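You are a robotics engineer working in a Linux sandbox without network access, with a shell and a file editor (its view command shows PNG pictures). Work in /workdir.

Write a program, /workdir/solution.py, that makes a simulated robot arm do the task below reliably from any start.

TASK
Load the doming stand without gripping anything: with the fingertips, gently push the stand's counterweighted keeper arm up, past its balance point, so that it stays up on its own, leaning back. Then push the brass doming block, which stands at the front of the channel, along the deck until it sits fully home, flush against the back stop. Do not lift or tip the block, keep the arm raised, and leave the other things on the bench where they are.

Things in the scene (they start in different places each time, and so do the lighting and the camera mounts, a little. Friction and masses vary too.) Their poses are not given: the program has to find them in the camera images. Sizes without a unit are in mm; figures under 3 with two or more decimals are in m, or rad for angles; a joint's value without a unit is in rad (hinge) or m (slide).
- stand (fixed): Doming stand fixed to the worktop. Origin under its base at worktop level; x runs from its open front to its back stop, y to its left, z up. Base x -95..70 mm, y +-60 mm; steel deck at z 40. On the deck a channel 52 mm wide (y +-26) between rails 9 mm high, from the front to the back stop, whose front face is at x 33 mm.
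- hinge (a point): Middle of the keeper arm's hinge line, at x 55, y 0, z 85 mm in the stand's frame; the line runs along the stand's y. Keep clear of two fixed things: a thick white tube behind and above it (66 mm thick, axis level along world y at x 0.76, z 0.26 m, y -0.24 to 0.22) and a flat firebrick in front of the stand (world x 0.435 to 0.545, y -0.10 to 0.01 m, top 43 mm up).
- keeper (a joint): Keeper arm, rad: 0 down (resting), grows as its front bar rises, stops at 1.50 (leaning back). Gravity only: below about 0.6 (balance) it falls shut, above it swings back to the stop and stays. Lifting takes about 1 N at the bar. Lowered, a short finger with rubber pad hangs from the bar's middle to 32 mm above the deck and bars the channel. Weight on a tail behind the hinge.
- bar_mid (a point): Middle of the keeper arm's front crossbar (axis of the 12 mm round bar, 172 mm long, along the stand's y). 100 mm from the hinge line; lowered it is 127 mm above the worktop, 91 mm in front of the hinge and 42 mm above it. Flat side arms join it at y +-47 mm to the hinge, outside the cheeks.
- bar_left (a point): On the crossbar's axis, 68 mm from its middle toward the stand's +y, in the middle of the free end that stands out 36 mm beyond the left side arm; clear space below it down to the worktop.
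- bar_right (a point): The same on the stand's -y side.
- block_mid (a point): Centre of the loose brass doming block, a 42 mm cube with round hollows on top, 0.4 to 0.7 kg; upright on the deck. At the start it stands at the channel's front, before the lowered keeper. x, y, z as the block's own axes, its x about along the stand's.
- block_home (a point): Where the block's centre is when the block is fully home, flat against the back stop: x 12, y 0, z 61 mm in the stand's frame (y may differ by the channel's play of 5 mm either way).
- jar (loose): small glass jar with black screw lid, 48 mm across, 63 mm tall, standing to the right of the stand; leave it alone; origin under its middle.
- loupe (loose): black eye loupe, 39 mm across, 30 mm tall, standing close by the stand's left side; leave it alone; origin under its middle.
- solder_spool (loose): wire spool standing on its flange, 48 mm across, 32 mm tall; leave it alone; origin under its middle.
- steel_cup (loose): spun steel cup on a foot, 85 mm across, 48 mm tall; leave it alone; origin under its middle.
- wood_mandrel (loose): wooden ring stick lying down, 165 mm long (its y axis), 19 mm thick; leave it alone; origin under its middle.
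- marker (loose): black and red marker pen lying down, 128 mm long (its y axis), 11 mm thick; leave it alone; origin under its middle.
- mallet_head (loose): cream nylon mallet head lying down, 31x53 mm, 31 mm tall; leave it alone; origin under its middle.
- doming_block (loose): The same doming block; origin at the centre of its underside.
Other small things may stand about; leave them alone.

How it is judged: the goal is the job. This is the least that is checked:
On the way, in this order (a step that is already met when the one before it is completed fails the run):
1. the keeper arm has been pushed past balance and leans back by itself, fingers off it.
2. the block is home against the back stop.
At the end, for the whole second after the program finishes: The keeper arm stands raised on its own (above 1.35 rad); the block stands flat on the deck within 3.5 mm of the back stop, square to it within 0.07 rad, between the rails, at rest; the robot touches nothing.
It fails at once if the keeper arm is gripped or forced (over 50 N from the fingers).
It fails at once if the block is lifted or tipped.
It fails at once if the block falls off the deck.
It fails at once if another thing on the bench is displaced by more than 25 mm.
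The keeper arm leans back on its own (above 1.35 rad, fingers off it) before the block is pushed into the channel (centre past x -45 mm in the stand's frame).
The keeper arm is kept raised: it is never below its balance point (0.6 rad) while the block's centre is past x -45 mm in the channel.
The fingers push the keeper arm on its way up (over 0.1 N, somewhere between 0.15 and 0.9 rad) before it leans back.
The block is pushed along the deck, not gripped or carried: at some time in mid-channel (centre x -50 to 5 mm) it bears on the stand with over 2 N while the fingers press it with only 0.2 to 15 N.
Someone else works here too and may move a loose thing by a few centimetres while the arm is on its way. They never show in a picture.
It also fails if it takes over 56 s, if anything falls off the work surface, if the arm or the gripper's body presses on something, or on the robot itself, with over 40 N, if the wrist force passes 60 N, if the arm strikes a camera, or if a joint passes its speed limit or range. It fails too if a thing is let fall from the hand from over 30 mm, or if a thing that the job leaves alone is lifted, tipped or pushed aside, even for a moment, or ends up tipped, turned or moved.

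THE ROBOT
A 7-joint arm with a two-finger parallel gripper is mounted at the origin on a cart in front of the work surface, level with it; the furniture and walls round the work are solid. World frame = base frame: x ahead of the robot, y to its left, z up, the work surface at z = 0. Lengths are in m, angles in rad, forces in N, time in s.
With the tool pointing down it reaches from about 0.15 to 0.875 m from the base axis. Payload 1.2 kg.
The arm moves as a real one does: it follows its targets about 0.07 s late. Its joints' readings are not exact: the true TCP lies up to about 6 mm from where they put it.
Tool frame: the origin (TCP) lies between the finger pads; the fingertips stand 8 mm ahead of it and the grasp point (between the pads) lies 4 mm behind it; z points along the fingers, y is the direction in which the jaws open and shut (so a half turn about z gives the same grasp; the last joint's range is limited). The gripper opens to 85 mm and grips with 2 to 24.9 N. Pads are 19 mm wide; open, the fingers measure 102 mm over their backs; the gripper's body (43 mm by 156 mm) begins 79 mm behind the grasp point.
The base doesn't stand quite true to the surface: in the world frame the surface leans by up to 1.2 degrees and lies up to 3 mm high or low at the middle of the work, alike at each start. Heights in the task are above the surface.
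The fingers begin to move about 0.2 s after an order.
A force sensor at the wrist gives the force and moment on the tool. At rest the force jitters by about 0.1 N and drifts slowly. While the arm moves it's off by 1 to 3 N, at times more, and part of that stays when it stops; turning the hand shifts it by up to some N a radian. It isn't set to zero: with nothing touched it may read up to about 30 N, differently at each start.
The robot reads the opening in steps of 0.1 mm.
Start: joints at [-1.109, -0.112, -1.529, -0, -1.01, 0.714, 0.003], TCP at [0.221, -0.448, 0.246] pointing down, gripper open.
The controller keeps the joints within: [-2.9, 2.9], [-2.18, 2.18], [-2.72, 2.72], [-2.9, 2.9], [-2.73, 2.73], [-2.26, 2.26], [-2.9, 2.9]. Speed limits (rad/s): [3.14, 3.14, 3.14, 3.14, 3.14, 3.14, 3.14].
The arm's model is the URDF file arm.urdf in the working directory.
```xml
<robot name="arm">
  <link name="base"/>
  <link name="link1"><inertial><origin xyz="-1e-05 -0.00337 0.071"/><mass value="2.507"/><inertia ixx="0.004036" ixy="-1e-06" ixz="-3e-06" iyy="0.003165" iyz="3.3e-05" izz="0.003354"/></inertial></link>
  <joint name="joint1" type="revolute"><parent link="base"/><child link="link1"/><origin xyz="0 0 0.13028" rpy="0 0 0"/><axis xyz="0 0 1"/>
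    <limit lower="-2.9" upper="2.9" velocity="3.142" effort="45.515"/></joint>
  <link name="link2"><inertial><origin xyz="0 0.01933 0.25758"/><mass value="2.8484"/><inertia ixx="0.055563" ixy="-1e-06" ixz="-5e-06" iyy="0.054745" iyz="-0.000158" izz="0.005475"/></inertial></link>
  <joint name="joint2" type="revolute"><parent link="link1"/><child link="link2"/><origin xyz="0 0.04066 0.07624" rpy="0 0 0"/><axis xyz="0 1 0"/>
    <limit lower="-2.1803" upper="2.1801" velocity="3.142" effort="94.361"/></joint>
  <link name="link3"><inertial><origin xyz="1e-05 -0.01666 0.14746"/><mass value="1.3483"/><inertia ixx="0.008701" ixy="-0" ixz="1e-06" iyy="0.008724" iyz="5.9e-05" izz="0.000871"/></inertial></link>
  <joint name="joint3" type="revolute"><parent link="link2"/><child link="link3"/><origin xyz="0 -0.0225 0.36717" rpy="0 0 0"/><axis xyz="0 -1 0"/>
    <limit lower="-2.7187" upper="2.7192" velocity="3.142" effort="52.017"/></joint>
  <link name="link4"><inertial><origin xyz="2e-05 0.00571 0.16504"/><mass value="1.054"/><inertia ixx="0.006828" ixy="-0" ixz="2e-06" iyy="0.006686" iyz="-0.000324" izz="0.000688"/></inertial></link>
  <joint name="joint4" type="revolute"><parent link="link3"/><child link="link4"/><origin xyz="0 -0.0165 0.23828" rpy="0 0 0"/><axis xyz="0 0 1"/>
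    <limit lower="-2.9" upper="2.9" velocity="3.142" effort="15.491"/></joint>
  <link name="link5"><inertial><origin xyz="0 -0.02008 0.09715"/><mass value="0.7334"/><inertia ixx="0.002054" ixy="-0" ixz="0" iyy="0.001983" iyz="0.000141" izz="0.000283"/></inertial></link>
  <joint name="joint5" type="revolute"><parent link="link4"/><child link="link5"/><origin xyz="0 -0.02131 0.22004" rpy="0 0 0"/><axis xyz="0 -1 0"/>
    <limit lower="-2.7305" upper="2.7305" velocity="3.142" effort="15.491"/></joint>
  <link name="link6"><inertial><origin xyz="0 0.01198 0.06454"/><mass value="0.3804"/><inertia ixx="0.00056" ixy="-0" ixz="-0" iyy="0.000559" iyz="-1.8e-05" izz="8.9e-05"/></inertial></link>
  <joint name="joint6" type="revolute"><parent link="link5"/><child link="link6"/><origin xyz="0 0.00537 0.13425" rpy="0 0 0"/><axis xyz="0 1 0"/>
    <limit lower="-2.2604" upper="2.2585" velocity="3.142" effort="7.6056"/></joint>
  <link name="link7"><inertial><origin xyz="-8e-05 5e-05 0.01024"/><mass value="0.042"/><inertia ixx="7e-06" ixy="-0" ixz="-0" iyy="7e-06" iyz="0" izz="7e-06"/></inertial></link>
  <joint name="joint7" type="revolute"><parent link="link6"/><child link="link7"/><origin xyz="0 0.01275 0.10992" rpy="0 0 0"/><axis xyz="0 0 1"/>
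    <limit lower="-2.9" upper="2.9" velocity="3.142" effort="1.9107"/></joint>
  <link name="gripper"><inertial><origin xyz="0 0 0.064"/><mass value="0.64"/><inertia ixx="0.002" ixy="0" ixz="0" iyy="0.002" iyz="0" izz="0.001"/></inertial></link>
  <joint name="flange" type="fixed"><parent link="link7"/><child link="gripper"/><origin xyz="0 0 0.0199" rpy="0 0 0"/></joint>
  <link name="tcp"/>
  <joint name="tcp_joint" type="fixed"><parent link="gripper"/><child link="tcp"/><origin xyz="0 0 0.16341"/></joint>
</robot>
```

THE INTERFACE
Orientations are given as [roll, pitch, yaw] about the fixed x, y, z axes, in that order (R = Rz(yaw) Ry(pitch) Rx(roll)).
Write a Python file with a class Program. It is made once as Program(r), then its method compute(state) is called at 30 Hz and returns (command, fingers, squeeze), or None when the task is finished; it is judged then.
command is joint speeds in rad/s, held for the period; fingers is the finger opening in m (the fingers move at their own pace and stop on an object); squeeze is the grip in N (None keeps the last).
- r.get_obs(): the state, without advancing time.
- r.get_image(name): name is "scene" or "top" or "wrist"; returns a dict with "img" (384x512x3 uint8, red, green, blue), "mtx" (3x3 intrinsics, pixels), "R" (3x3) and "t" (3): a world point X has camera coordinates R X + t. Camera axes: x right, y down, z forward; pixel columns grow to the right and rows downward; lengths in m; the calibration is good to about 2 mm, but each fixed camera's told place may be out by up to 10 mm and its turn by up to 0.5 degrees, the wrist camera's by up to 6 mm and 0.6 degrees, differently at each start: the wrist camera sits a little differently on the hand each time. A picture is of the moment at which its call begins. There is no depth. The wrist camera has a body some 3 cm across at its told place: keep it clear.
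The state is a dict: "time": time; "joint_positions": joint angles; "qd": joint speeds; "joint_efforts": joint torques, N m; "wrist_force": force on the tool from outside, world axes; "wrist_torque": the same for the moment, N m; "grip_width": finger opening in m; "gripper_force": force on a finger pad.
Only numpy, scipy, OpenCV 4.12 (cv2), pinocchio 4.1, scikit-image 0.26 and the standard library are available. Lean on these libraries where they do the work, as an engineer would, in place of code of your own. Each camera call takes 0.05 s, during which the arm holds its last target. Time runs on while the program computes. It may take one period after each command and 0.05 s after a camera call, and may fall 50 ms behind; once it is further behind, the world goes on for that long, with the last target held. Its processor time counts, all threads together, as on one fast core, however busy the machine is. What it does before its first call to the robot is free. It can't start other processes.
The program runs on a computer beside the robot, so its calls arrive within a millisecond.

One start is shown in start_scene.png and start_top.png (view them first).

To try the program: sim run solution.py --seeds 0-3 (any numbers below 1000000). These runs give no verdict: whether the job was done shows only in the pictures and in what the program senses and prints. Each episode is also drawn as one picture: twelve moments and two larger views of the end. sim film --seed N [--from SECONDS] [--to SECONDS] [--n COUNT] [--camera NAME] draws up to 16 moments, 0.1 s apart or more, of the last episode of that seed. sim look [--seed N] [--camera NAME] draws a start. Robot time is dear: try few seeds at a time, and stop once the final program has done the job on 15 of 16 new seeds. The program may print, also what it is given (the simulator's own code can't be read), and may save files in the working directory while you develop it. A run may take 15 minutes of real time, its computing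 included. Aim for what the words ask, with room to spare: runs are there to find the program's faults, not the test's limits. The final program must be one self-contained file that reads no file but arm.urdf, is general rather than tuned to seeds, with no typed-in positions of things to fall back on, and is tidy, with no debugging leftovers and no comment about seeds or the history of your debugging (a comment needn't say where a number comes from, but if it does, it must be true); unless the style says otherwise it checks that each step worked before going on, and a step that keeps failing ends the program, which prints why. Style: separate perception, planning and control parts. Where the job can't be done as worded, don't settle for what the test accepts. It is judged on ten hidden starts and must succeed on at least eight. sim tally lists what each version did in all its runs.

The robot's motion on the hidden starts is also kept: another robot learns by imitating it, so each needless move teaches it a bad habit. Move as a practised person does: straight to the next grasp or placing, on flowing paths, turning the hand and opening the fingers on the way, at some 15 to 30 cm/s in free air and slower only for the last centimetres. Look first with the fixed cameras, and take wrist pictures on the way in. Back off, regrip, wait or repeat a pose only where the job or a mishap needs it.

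View /workdir/start_scene.png

View /workdir/start_top.png

```bash
cd /workdir; ls -la; sim --help; cat arm.urdf | head -5; nproc; python3 -V
```

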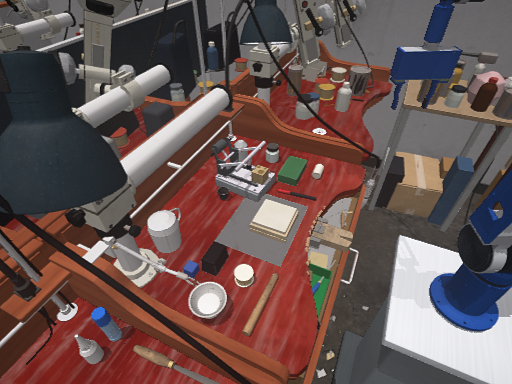

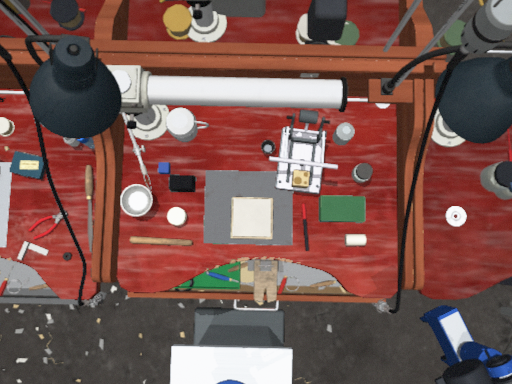

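```text
total 648
drwxr-xr-x  3 agent agent   4096 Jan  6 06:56 .
drwxr-xr-x 23 root  root    4096 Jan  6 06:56 ..
-rw-r--r--  1 agent agent   3453 Jan  1  1970 arm.urdf
drwxr-xr-x  2 agent agent   4096 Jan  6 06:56 pics
-rw-r--r--  1 agent agent 320485 Jan  1  1970 start_scene.png
-rw-r--r--  1 agent agent 323126 Jan  1  1970 start_top.png
usage: sim [-h] {run,look,film,tally} ...

positional arguments:
  {run,look,film,tally}

options:
  -h, --help            show this help message and exit
<robot name="arm">
  <link name="base"/>
  <link name="link1"><inertial><origin xyz="-1e-05 -0.00337 0.071"/><mass value="2.507"/><inertia ixx="0.004036" ixy="-1e-06" ixz="-3e-06" iyy="0.003165" iyz="3.3e-05" izz="0.003354"/></inertial></link>
  <joint name="joint1" type="revolute"><parent link="base"/><child link="link1"/><origin xyz="0 0 0.13028" rpy="0 0 0"/><axis xyz="0 0 1"/>
    <limit lower="-2.9" upper="2.9" velocity="3.142" effort="45.515"/></joint>
4
Python 3.13.15
```

```bash
cd /workdir; sim run -h; sim look -h; sim film -h; sim tally -h; ls pics; python3 -c "
import cv2
a=cv2.imread('start_top.png');print(a.shape)
b=cv2.imread('start_scene.png')
cv2.imwrite('/tmp/a.png',np.hstack([cv2.resize(a[90:220,240:370],None,fx=6,fy=6,interpolation=cv2.INTER_CUBIC),cv2.resize(b[105:235,180:310],None,fx=6,fy=6,interpolation=cv2.INTER_CUBIC)])) if (np:=__import__('numpy')) else 0"; pip list 2>/dev/null
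```

View /tmp/a.png

```text
usage: sim run [-h] [--seeds SEEDS] [--film] program

positional arguments:
  program

options:
  -h, --help     show this help message and exit
  --seeds SEEDS
  --film
usage: sim look [-h] [--seed SEED] [--camera CAMERA]

options:
  -h, --help       show this help message and exit
  --seed SEED
  --camera CAMERA
usage: sim film [-h] [--seed SEED] [--from START] [--to STOP] [--n N]
                [--camera CAMERA]

options:
  -h, --help       show this help message and exit
  --seed SEED
  --from START
  --to STOP
  --n N
  --camera CAMERA
usage: sim tally [-h] [program]

positional arguments:
  program

options:
  -h, --help  show this help message and exit
(384, 512, 3)
```

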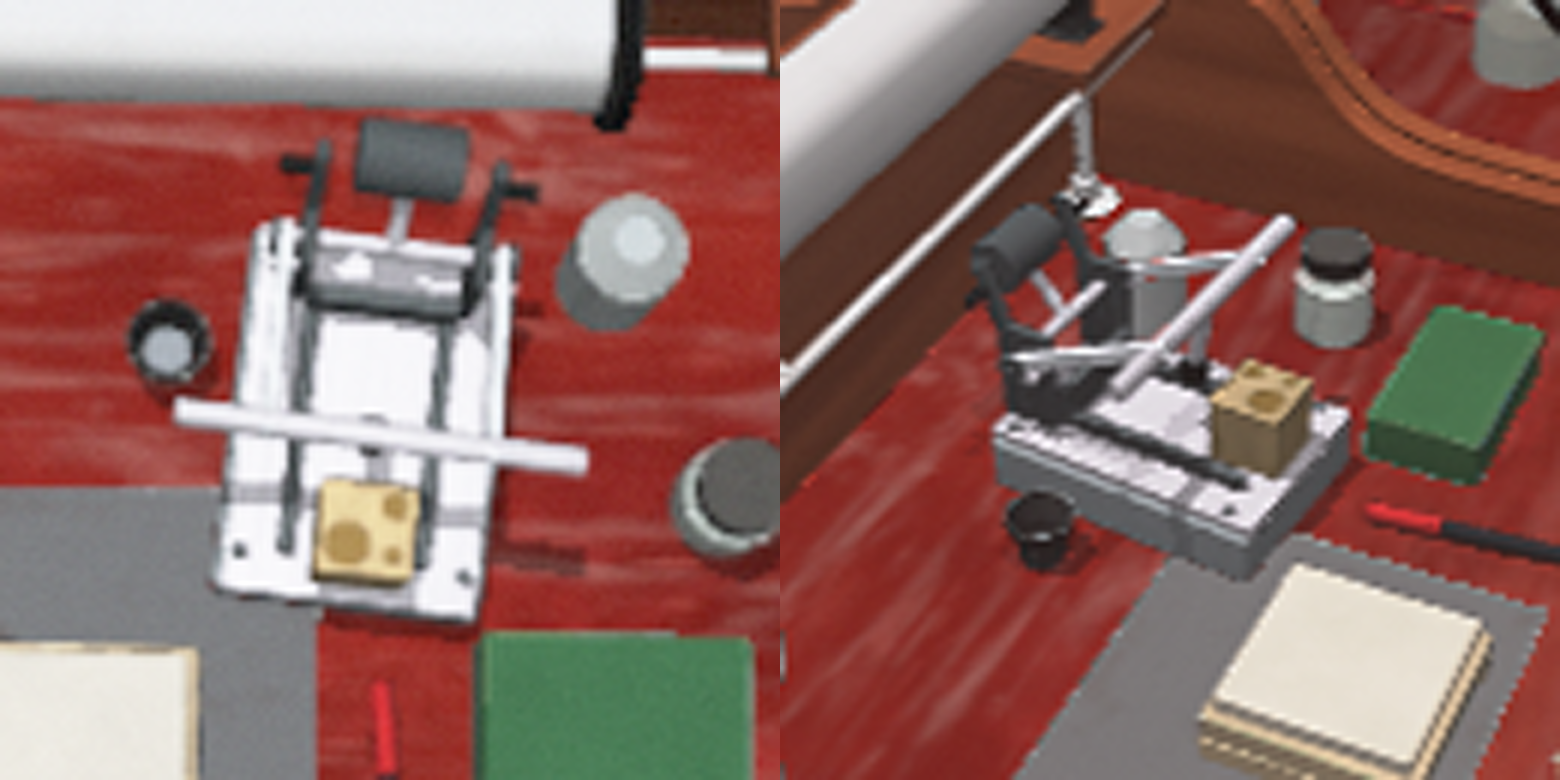

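```bash
cd /workdir; mkdir -p dev data; cat > dev/cap.py <<'E'
import numpy as np, pickle, os, glob
class Program:
    def __init__(s,r):
        s.r=r
    def compute(s,st):
        d={n:s.r.get_image(n) for n in ("top","scene","wrist")}
        d['st']=st
        k=len(glob.glob('/workdir/data/cap*'))
        pickle.dump(d,open(f'/workdir/data/cap_{int(abs(d["top"]["t"][0])*1e7)}.pkl','wb'))
        np.set_printoptions(precision=4,suppress=True)
        print(int(abs(d["top"]["t"][0])*1e7))
        for n in ("top","scene","wrist"):
            c=d[n]; print(n,c['mtx'][0],-c['R'].T@c['t'],c['R'].ravel())
        print(st)
        return None
E
time sim run dev/cap.py --seeds 0-1; sim look --seed 2; ls pics data
```

```text
seed 0: ran (1.45 s)
  peaks (forces smoothed over 0.04 s; joint_speed as a share of its limit): {'wrist_N': 0.17, 'joint_speed': 0.0}
  printed:
    267585
    top [517.6802   0.     253.0848] [ 0.4226 -0.0369  1.4044] [-0.0002 -1.     -0.0072 -0.9928  0.001  -0.1195  0.1195  0.0071 -0.9928]
    scene [300.0323   0.     253.2339] [0.2766 0.4749 0.6802] [-0.9062 -0.4218 -0.0282 -0.2772  0.6431 -0.7138  0.3192 -0.6391 -0.6998]
    wrist [397.6551   0.     264.0882] [ 0.2563 -0.5191  0.3851] [-0.8948 -0.4465  0.0002 -0.4262  0.8541  0.2982 -0.1333  0.2667 -0.9545]
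    {'time': 0.0, 'joint_positions': array([-1.106 , -0.1079, -1.5295, -0.    , -1.0158,  0.7125,  0.0031]), 'qd': array([-0.0029, -0.0017, -0.003 ,  0.0034,  0.0021,  0.0058,  0.0006]), 'joint_efforts': array([ -0.1788, -12.8156,  18.0663,  -0.5236,   1.3083,  -0.005 ,
             0.0042]), 'wrist_force': array([  5.407 ,  10.4639, -17.5315]), 'wrist_torque': array([ 0.3868, -0.3531, -0.0932]), 'gripper_force': 0.0, 'grip_width': 0.084637}
seed 1: ran (1.45 s)
  peaks (forces smoothed over 0.04 s; joint_speed as a share of its limit): {'wrist_N': 0.17, 'joint_speed': 0.0}
  printed:
    288469
    top [517.6802   0.     253.0848] [ 0.4174 -0.046   1.3966] [-0.0191 -0.9998 -0.0066 -0.9953  0.0196 -0.0953  0.0954  0.0047 -0.9954]
    scene [300.0323   0.     253.2339] [0.2945 0.4945 0.6794] [-0.8768 -0.4806 -0.0165 -0.3273  0.6214 -0.7119  0.3524 -0.6188 -0.7021]
    wrist [397.6551   0.     264.0882] [ 0.2563 -0.5191  0.3851] [-0.8948 -0.4465  0.0002 -0.4262  0.8541  0.2982 -0.1333  0.2667 -0.9545]
    {'time': 0.0, 'joint_positions': array([-1.106 , -0.1079, -1.5295, -0.    , -1.0158,  0.7125,  0.0031]), 'qd': array([-0.0023, -0.0003,  0.0042,  0.0066,  0.0026,  0.003 ,  0.0017]), 'joint_efforts': array([ -0.1782, -12.8111,  18.0684,  -0.5182,   1.3124,  -0.0032,
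             0.0041]), 'wrist_force': array([ 1.578 , -9.9244, -4.5194]), 'wrist_torque': array([-0.122 , -0.0285,  0.0051]), 'gripper_force': 0.0, 'grip_width': 0.084637}
2 run
picture: /workdir/pics/look_1.png
data:
cap_267585.pkl
cap_288469.pkl

pics:
look_1.png

real	0m7.673s
user	0m0.027s
sys	0m0.009s
```

View /workdir/pics/look_1.png

```bash
cd /workdir; for s in 3 4 5 6 7 8 9 10 11 12 13 14; do sim look --seed $s --camera top; done; ls pics; python3 -c "
import cv2;print(cv2.imread('pics/look_1.png').shape,cv2.imread('pics/look_2.png').shape)"; sim tally
```

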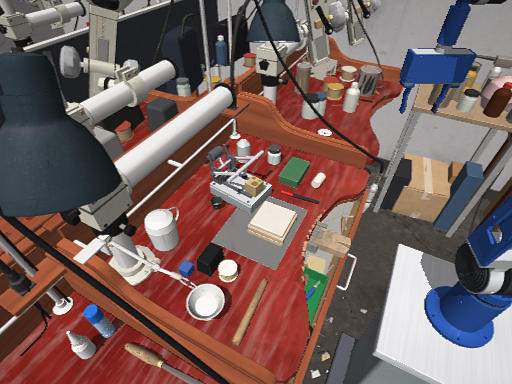

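```text
picture: /workdir/pics/look_2.png
picture: /workdir/pics/look_3.png
picture: /workdir/pics/look_4.png
picture: /workdir/pics/look_5.png
picture: /workdir/pics/look_6.png
picture: /workdir/pics/look_7.png
picture: /workdir/pics/look_8.png
picture: /workdir/pics/look_9.png
picture: /workdir/pics/look_10.png
picture: /workdir/pics/look_11.png
picture: /workdir/pics/look_12.png
picture: /workdir/pics/look_13.png
look_1.png
look_10.png
look_11.png
look_12.png
look_13.png
look_2.png
look_3.png
look_4.png
look_5.png
look_6.png
look_7.png
look_8.png
look_9.png
(384, 512, 3) (384, 512, 3)
version 1, dev/cap.py: 2 runs, on seeds 0-1; peak wrist force 0 N, highest fall 0 mm, largest shift of a thing to be left alone 0 mm
The program as it stands hasn't run.
```

```bash
cd /workdir; python3 -c "
import cv2,numpy as np
ims=[cv2.resize(cv2.imread(f'pics/look_{i}.png')[70:260,190:400],None,fx=2.2,fy=2.2,interpolation=cv2.INTER_CUBIC) for i in range(2,14)]
cv2.imwrite('/tmp/a.png',np.vstack([np.hstack(ims[i:i+4]) for i in (0,4,8)]))"
```

View /tmp/a.png

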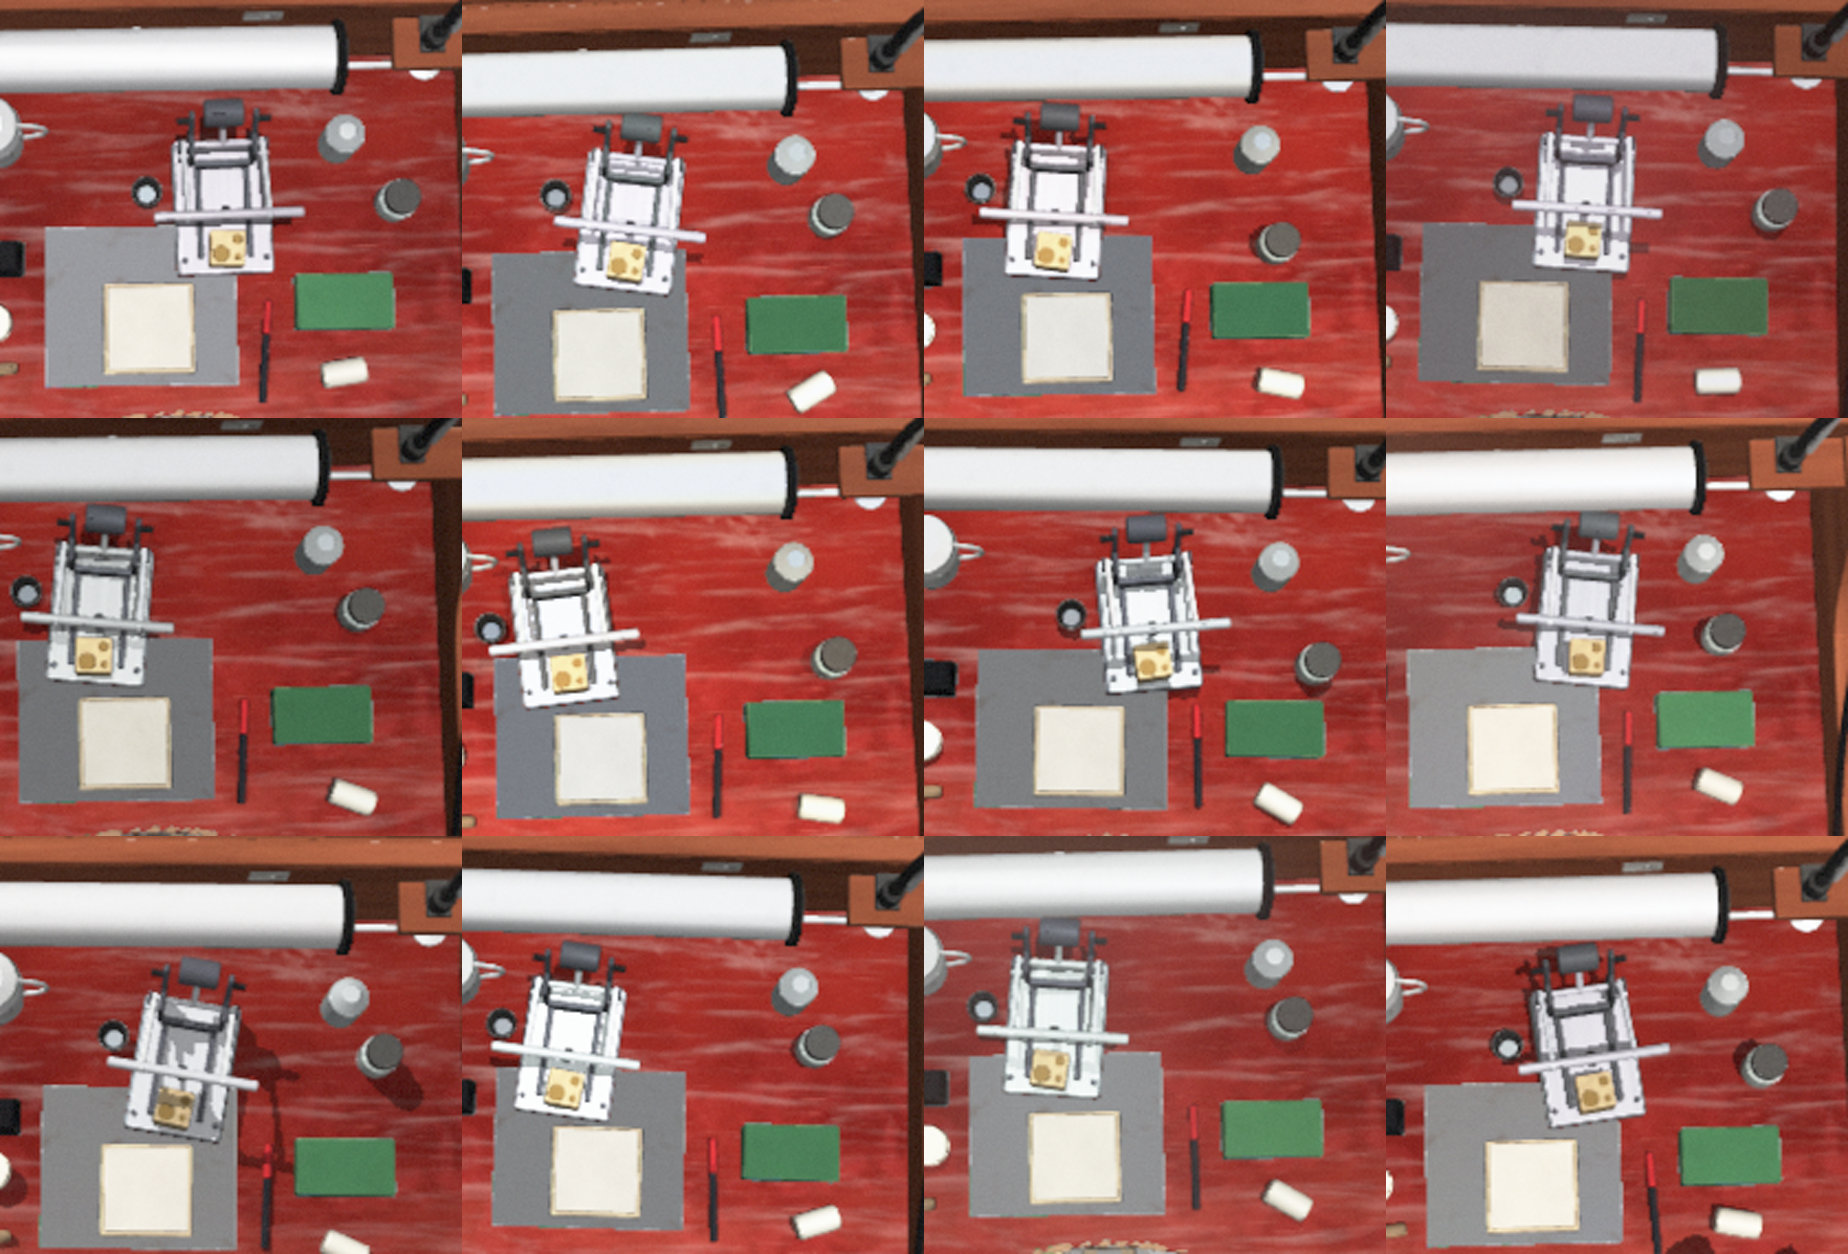

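```bash
cd /workdir; cat > /tmp/a.py <<'E'
import cv2,numpy as np,pickle,glob,pinocchio as pin
np.set_printoptions(precision=4,suppress=True)
D=[pickle.load(open(f,'rb')) for f in sorted(glob.glob('data/cap*'))]
up=lambda i:cv2.resize(i[...,::-1],None,fx=2,fy=2,interpolation=cv2.INTER_CUBIC)
cv2.imwrite('/tmp/a.png',np.vstack([np.hstack([up(d['wrist']['img']) for d in D]),np.hstack([up(D[0][n]['img']) for n in('top','scene')])]))
m=pin.buildModelFromUrdf('arm.urdf');dd=m.createData()
for d in D:
    pin.framesForwardKinematics(m,dd,d['st']['joint_positions']);T=dd.oMf[m.getFrameId('tcp')]
    c=d['wrist'];print(T,T.actInv(-c['R'].T@c['t']),T.rotation.T@c['R'].T,c['mtx'],d['top']['mtx'],c.keys())
E
python3 /tmp/a.py
```

View /tmp/a.png

```text
  R =
   -0.445449     0.895299   -0.0037237
    0.895269     0.445465   0.00740135
   0.0082852 -3.67906e-05    -0.999966
  p =  0.221954 -0.446011  0.244157
 [-0.0796 -0.0018 -0.1416] [[-0.0012  0.957   0.2902]
 [-1.     -0.0011 -0.0005]
 [-0.0002 -0.2902  0.957 ]] [[397.6551   0.     264.0882]
 [  0.     397.6551 192.015 ]
 [  0.       0.       1.    ]] [[517.6802   0.     253.0848]
 [  0.     517.6802 190.7904]
 [  0.       0.       1.    ]] dict_keys(['img', 'mtx', 'R', 't'])
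  R =
   -0.445453     0.895297  -0.00372853
    0.895267     0.445469    0.0074074
  0.00829277 -3.83829e-05    -0.999966
  p =  0.221954 -0.446009  0.244155
 [-0.0796 -0.0018 -0.1416] [[-0.0012  0.957   0.2902]
 [-1.     -0.0011 -0.0005]
 [-0.0002 -0.2902  0.957 ]] [[397.6551   0.     264.0882]
 [  0.     397.6551 192.015 ]
 [  0.       0.       1.    ]] [[517.6802   0.     253.0848]
 [  0.     517.6802 190.7904]
 [  0.       0.       1.    ]] dict_keys(['img', 'mtx', 'R', 't'])
```

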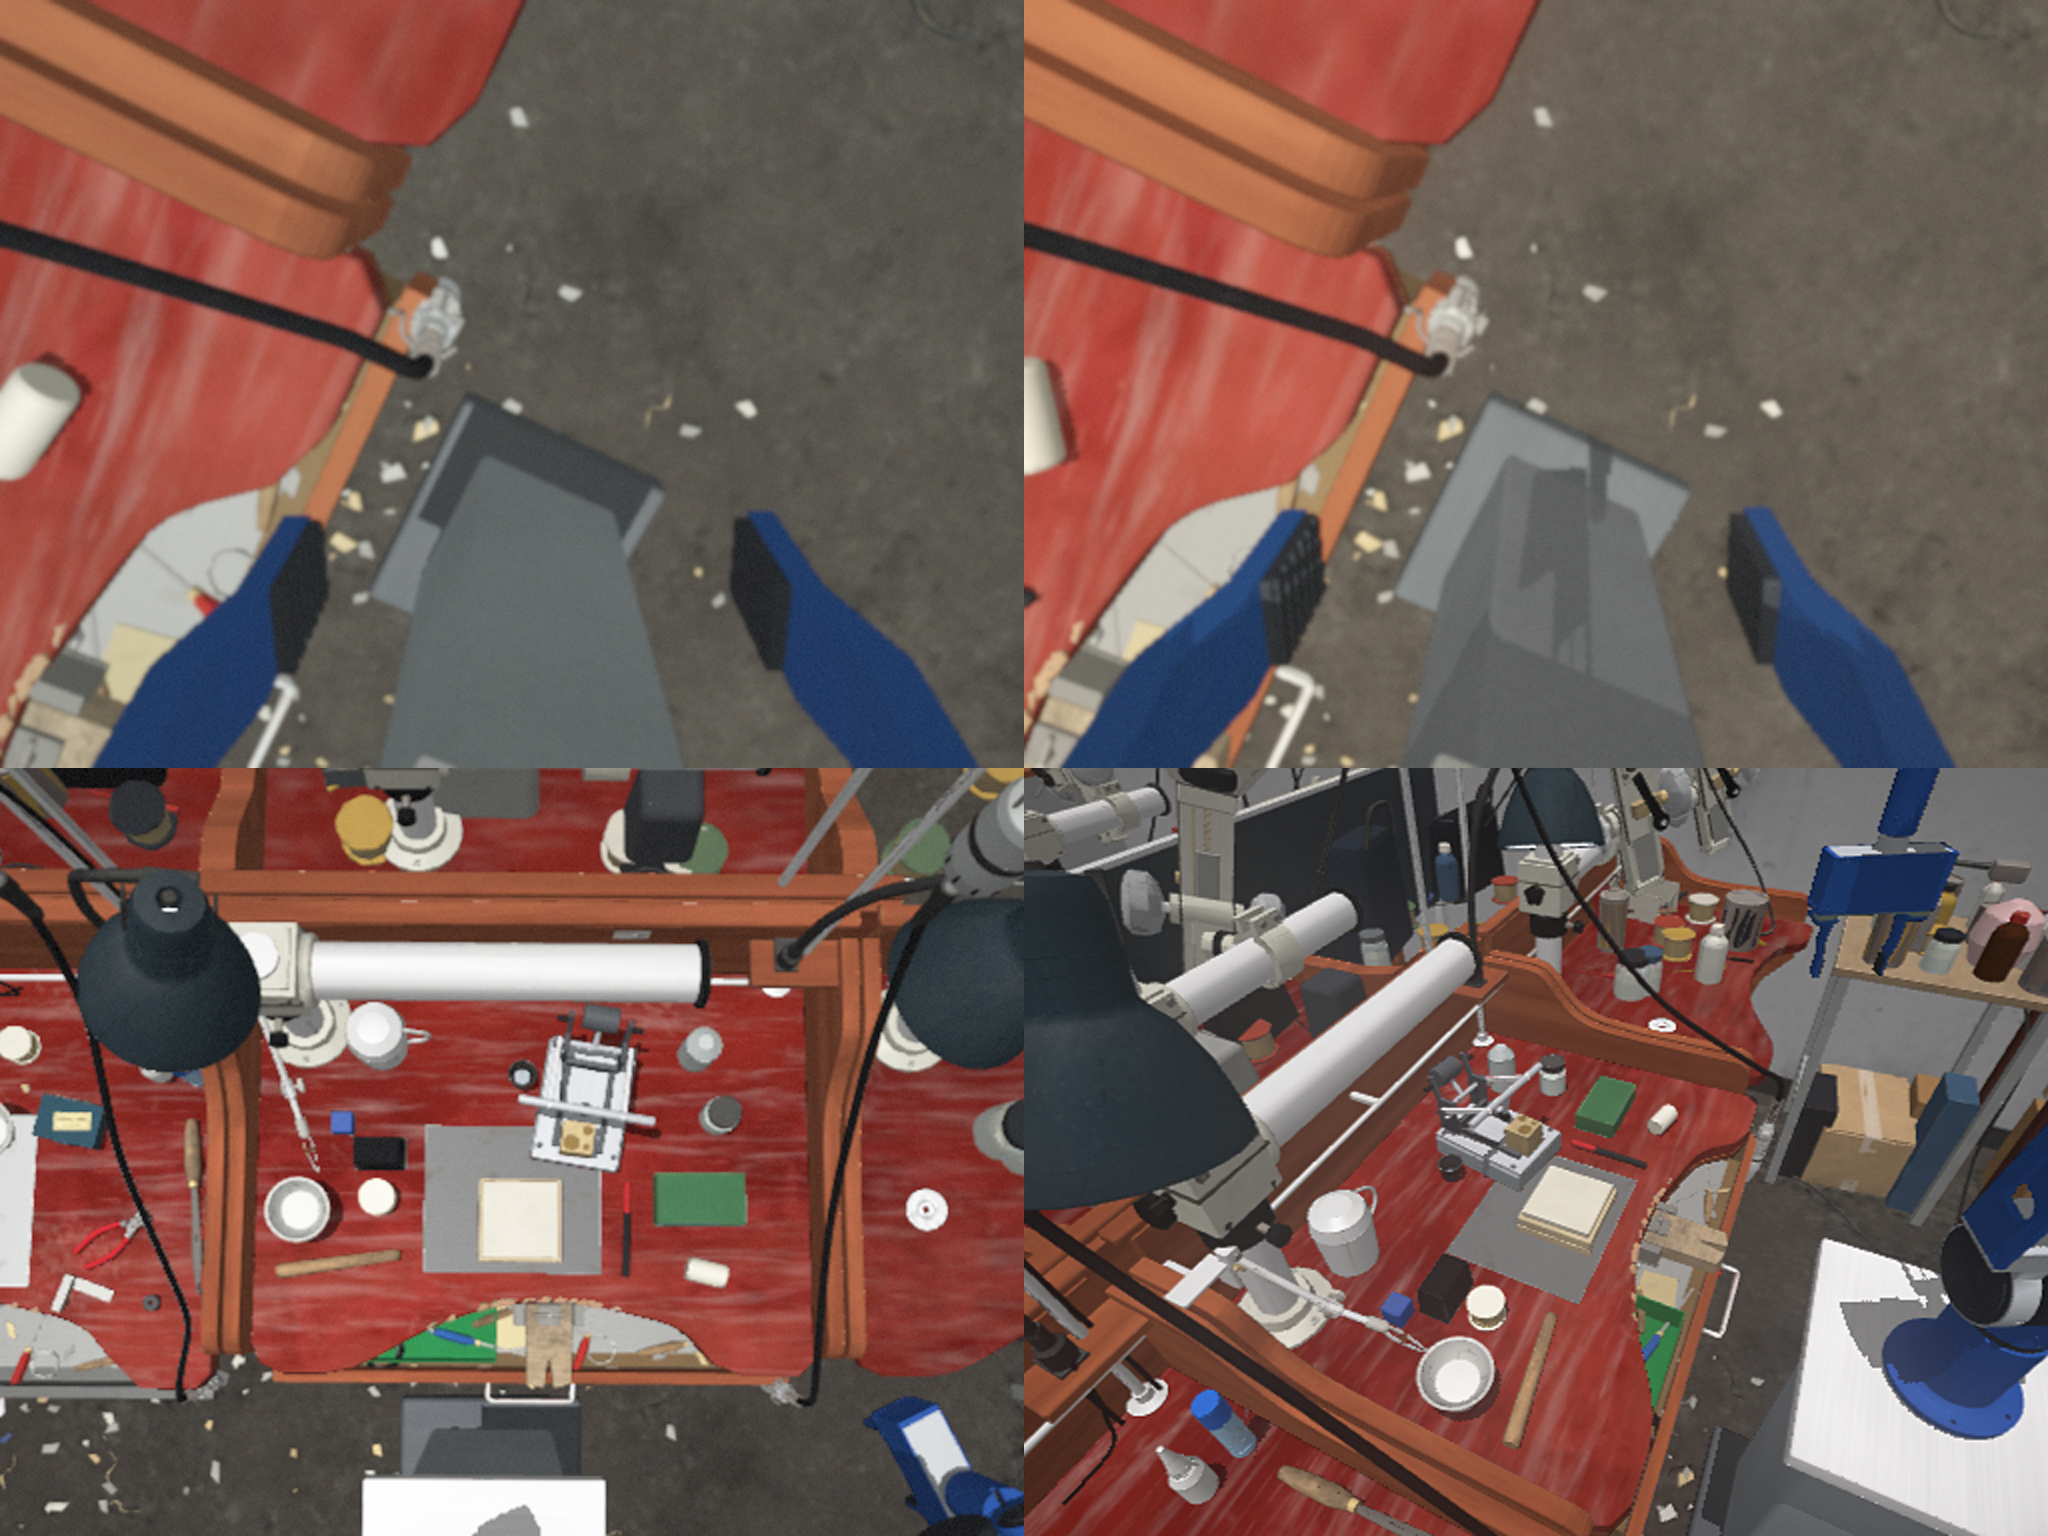

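```bash
cd /workdir; cat > /tmp/a.py <<'E'
import cv2,numpy as np,pickle,glob,pinocchio as pin
np.set_printoptions(precision=3,suppress=True)
D=pickle.load(open('data/cap_267585.pkl','rb'))
def ray(c,p): return -c['R'].T@c['t'], c['R'].T@np.linalg.solve(c['mtx'],[*p,1])
def proj(c,X): x=c['mtx']@(c['R']@X+c['t']);return x[:2]/x[2]
top=np.array([(815,1395),(825,1280),(850,1140),(885,1020),(930,920)]);top=(top-[0,768])/2
sc=np.array([(1785,1085),(1720,1045),(1660,1000),(1600,925),(1560,850),(1515,770),(1470,680),(1400,500)]);sc=(sc-[1024,768])/2
pl=np.vstack([np.linspace(a,b,50) for a,b in zip(sc,sc[1:])])
for p in top:
    o,d=ray(D['top'],p);Xs=[o+d*s for s in np.arange(.5,1.6,.002)]
    e=[np.linalg.norm(pl-proj(D['scene'],X),axis=1).min() for X in Xs];print(Xs[np.argmin(e)],min(e))
m=pin.buildModelFromUrdf('arm.urdf');dd=m.createData();f=m.getFrameId('tcp')
q0=D['st']['joint_positions']
def Rt(yaw,th):
    return pin.rpy.rpyToMatrix(0,0,yaw)@pin.rpy.rpyToMatrix(0,np.pi-th,0)
def ik(q,p,R):
    q=q.copy()
    for i in range(300):
        J=pin.computeFrameJacobian(m,dd,q,f,pin.LOCAL_WORLD_ALIGNED);pin.framesForwardKinematics(m,dd,q);T=dd.oMf[f]
        e=np.r_[p-T.translation,pin.log3(R@T.rotation.T)];Ji=np.linalg.pinv(J)
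        q+=.1*(Ji@e+(np.eye(7)-Ji@J)@(q0-q))
    return q,np.linalg.svd(J)[1][-1],np.array([dd.oMi[i].translation for i in (3,5,6,7)])
for th in(.5,.8):
  for p,y in[((.5,-.2,.2),0),((.61,-.24,.11),.15),((.61,-.24,.11),-.15),((.67,-.2,.17),0),((.55,-.15,.06),.15),((.64,-.15,.06),.15)]:
    q,s,P=ik(q0,np.array(p),Rt(y,th));print(th,p,q,round(s,3),P.ravel())
E
python3 /tmp/a.py
```

```text
[ 0.27  -0.421  0.054] 0.24362290202304474
[ 0.415 -0.418  0.124] 0.16598240732162511
[ 0.571 -0.412  0.257] 0.2010228812114479
[ 0.67  -0.401  0.41 ] 0.30836680572550956
[ 0.74  -0.413  0.499] 0.2064270034969357
0.5 (0.5, -0.2, 0.2) [-0.575 -0.38  -1.934  0.287 -0.869  0.303 -0.631] 0.208 [-0.104  0.089  0.548  0.26  -0.191  0.549  0.353 -0.21   0.454  0.412
 -0.2    0.361]
0.5 (0.61, -0.24, 0.11) [-0.566  0.031 -1.765  0.386 -0.723  0.267 -0.871] 0.247 [ 0.019  0.009  0.574  0.375 -0.26   0.463  0.464 -0.27   0.363  0.523
 -0.253  0.271]
0.5 (0.61, -0.24, 0.11) [-0.464 -0.029 -1.823  0.194 -0.684  0.194 -0.402] 0.219 [-0.001  0.021  0.574  0.381 -0.212  0.468  0.465 -0.23   0.365  0.523
 -0.227  0.271]
0.5 (0.67, -0.2, 0.17) [-0.392  0.049 -1.63   0.219 -0.708  0.298 -0.466] 0.245 [ 0.023  0.01   0.573  0.43  -0.198  0.519  0.524 -0.211  0.425  0.582
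 -0.2    0.331]
0.5 (0.55, -0.15, 0.06) [-0.463 -0.171 -2.053  0.368 -0.72   0.154 -0.796] 0.199 [-0.048  0.044  0.568  0.324 -0.182  0.421  0.404 -0.181  0.313  0.463
 -0.163  0.221]
0.5 (0.64, -0.15, 0.06) [-0.378  0.055 -1.842  0.333 -0.667  0.165 -0.701] 0.221 [ 0.025  0.009  0.573  0.413 -0.184  0.42   0.495 -0.182  0.313  0.553
 -0.163  0.221]
0.8 (0.5, -0.2, 0.2) [-0.76  -0.582 -2.212  0.639 -0.766  0.211 -0.979] 0.164 [-0.134  0.152  0.513  0.174 -0.187  0.474  0.282 -0.207  0.397  0.369
 -0.2    0.328]
0.8 (0.61, -0.24, 0.11) [-0.719 -0.067 -2.012  0.852 -0.647  0.168 -1.354] 0.203 [-0.007  0.03   0.573  0.29  -0.27   0.39   0.394 -0.275  0.305  0.48
 -0.26   0.238]
0.8 (0.61, -0.24, 0.11) [-0.562 -0.181 -2.104  0.592 -0.546 -0.005 -0.819] 0.121 [-0.046  0.051  0.568  0.296 -0.206  0.399  0.394 -0.216  0.308  0.48
 -0.22   0.238]
0.8 (0.67, -0.2, 0.17) [-0.491 -0.102 -1.908  0.568 -0.613  0.067 -0.818] 0.162 [-0.024  0.034  0.572  0.35  -0.206  0.454  0.453 -0.209  0.368  0.539
 -0.2    0.298]
0.8 (0.55, -0.15, 0.06) [-0.634 -0.304 -2.326  0.897 -0.574  0.132 -1.369] 0.15 [-0.078  0.08   0.557  0.231 -0.184  0.342  0.334 -0.185  0.255  0.42
 -0.17   0.188]
0.8 (0.64, -0.15, 0.06) [-0.515 -0.052 -2.109  0.9   -0.554  0.047 -1.305] 0.144 [-0.008  0.025  0.573  0.324 -0.197  0.344  0.424 -0.186  0.255  0.51
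 -0.17   0.188]
```

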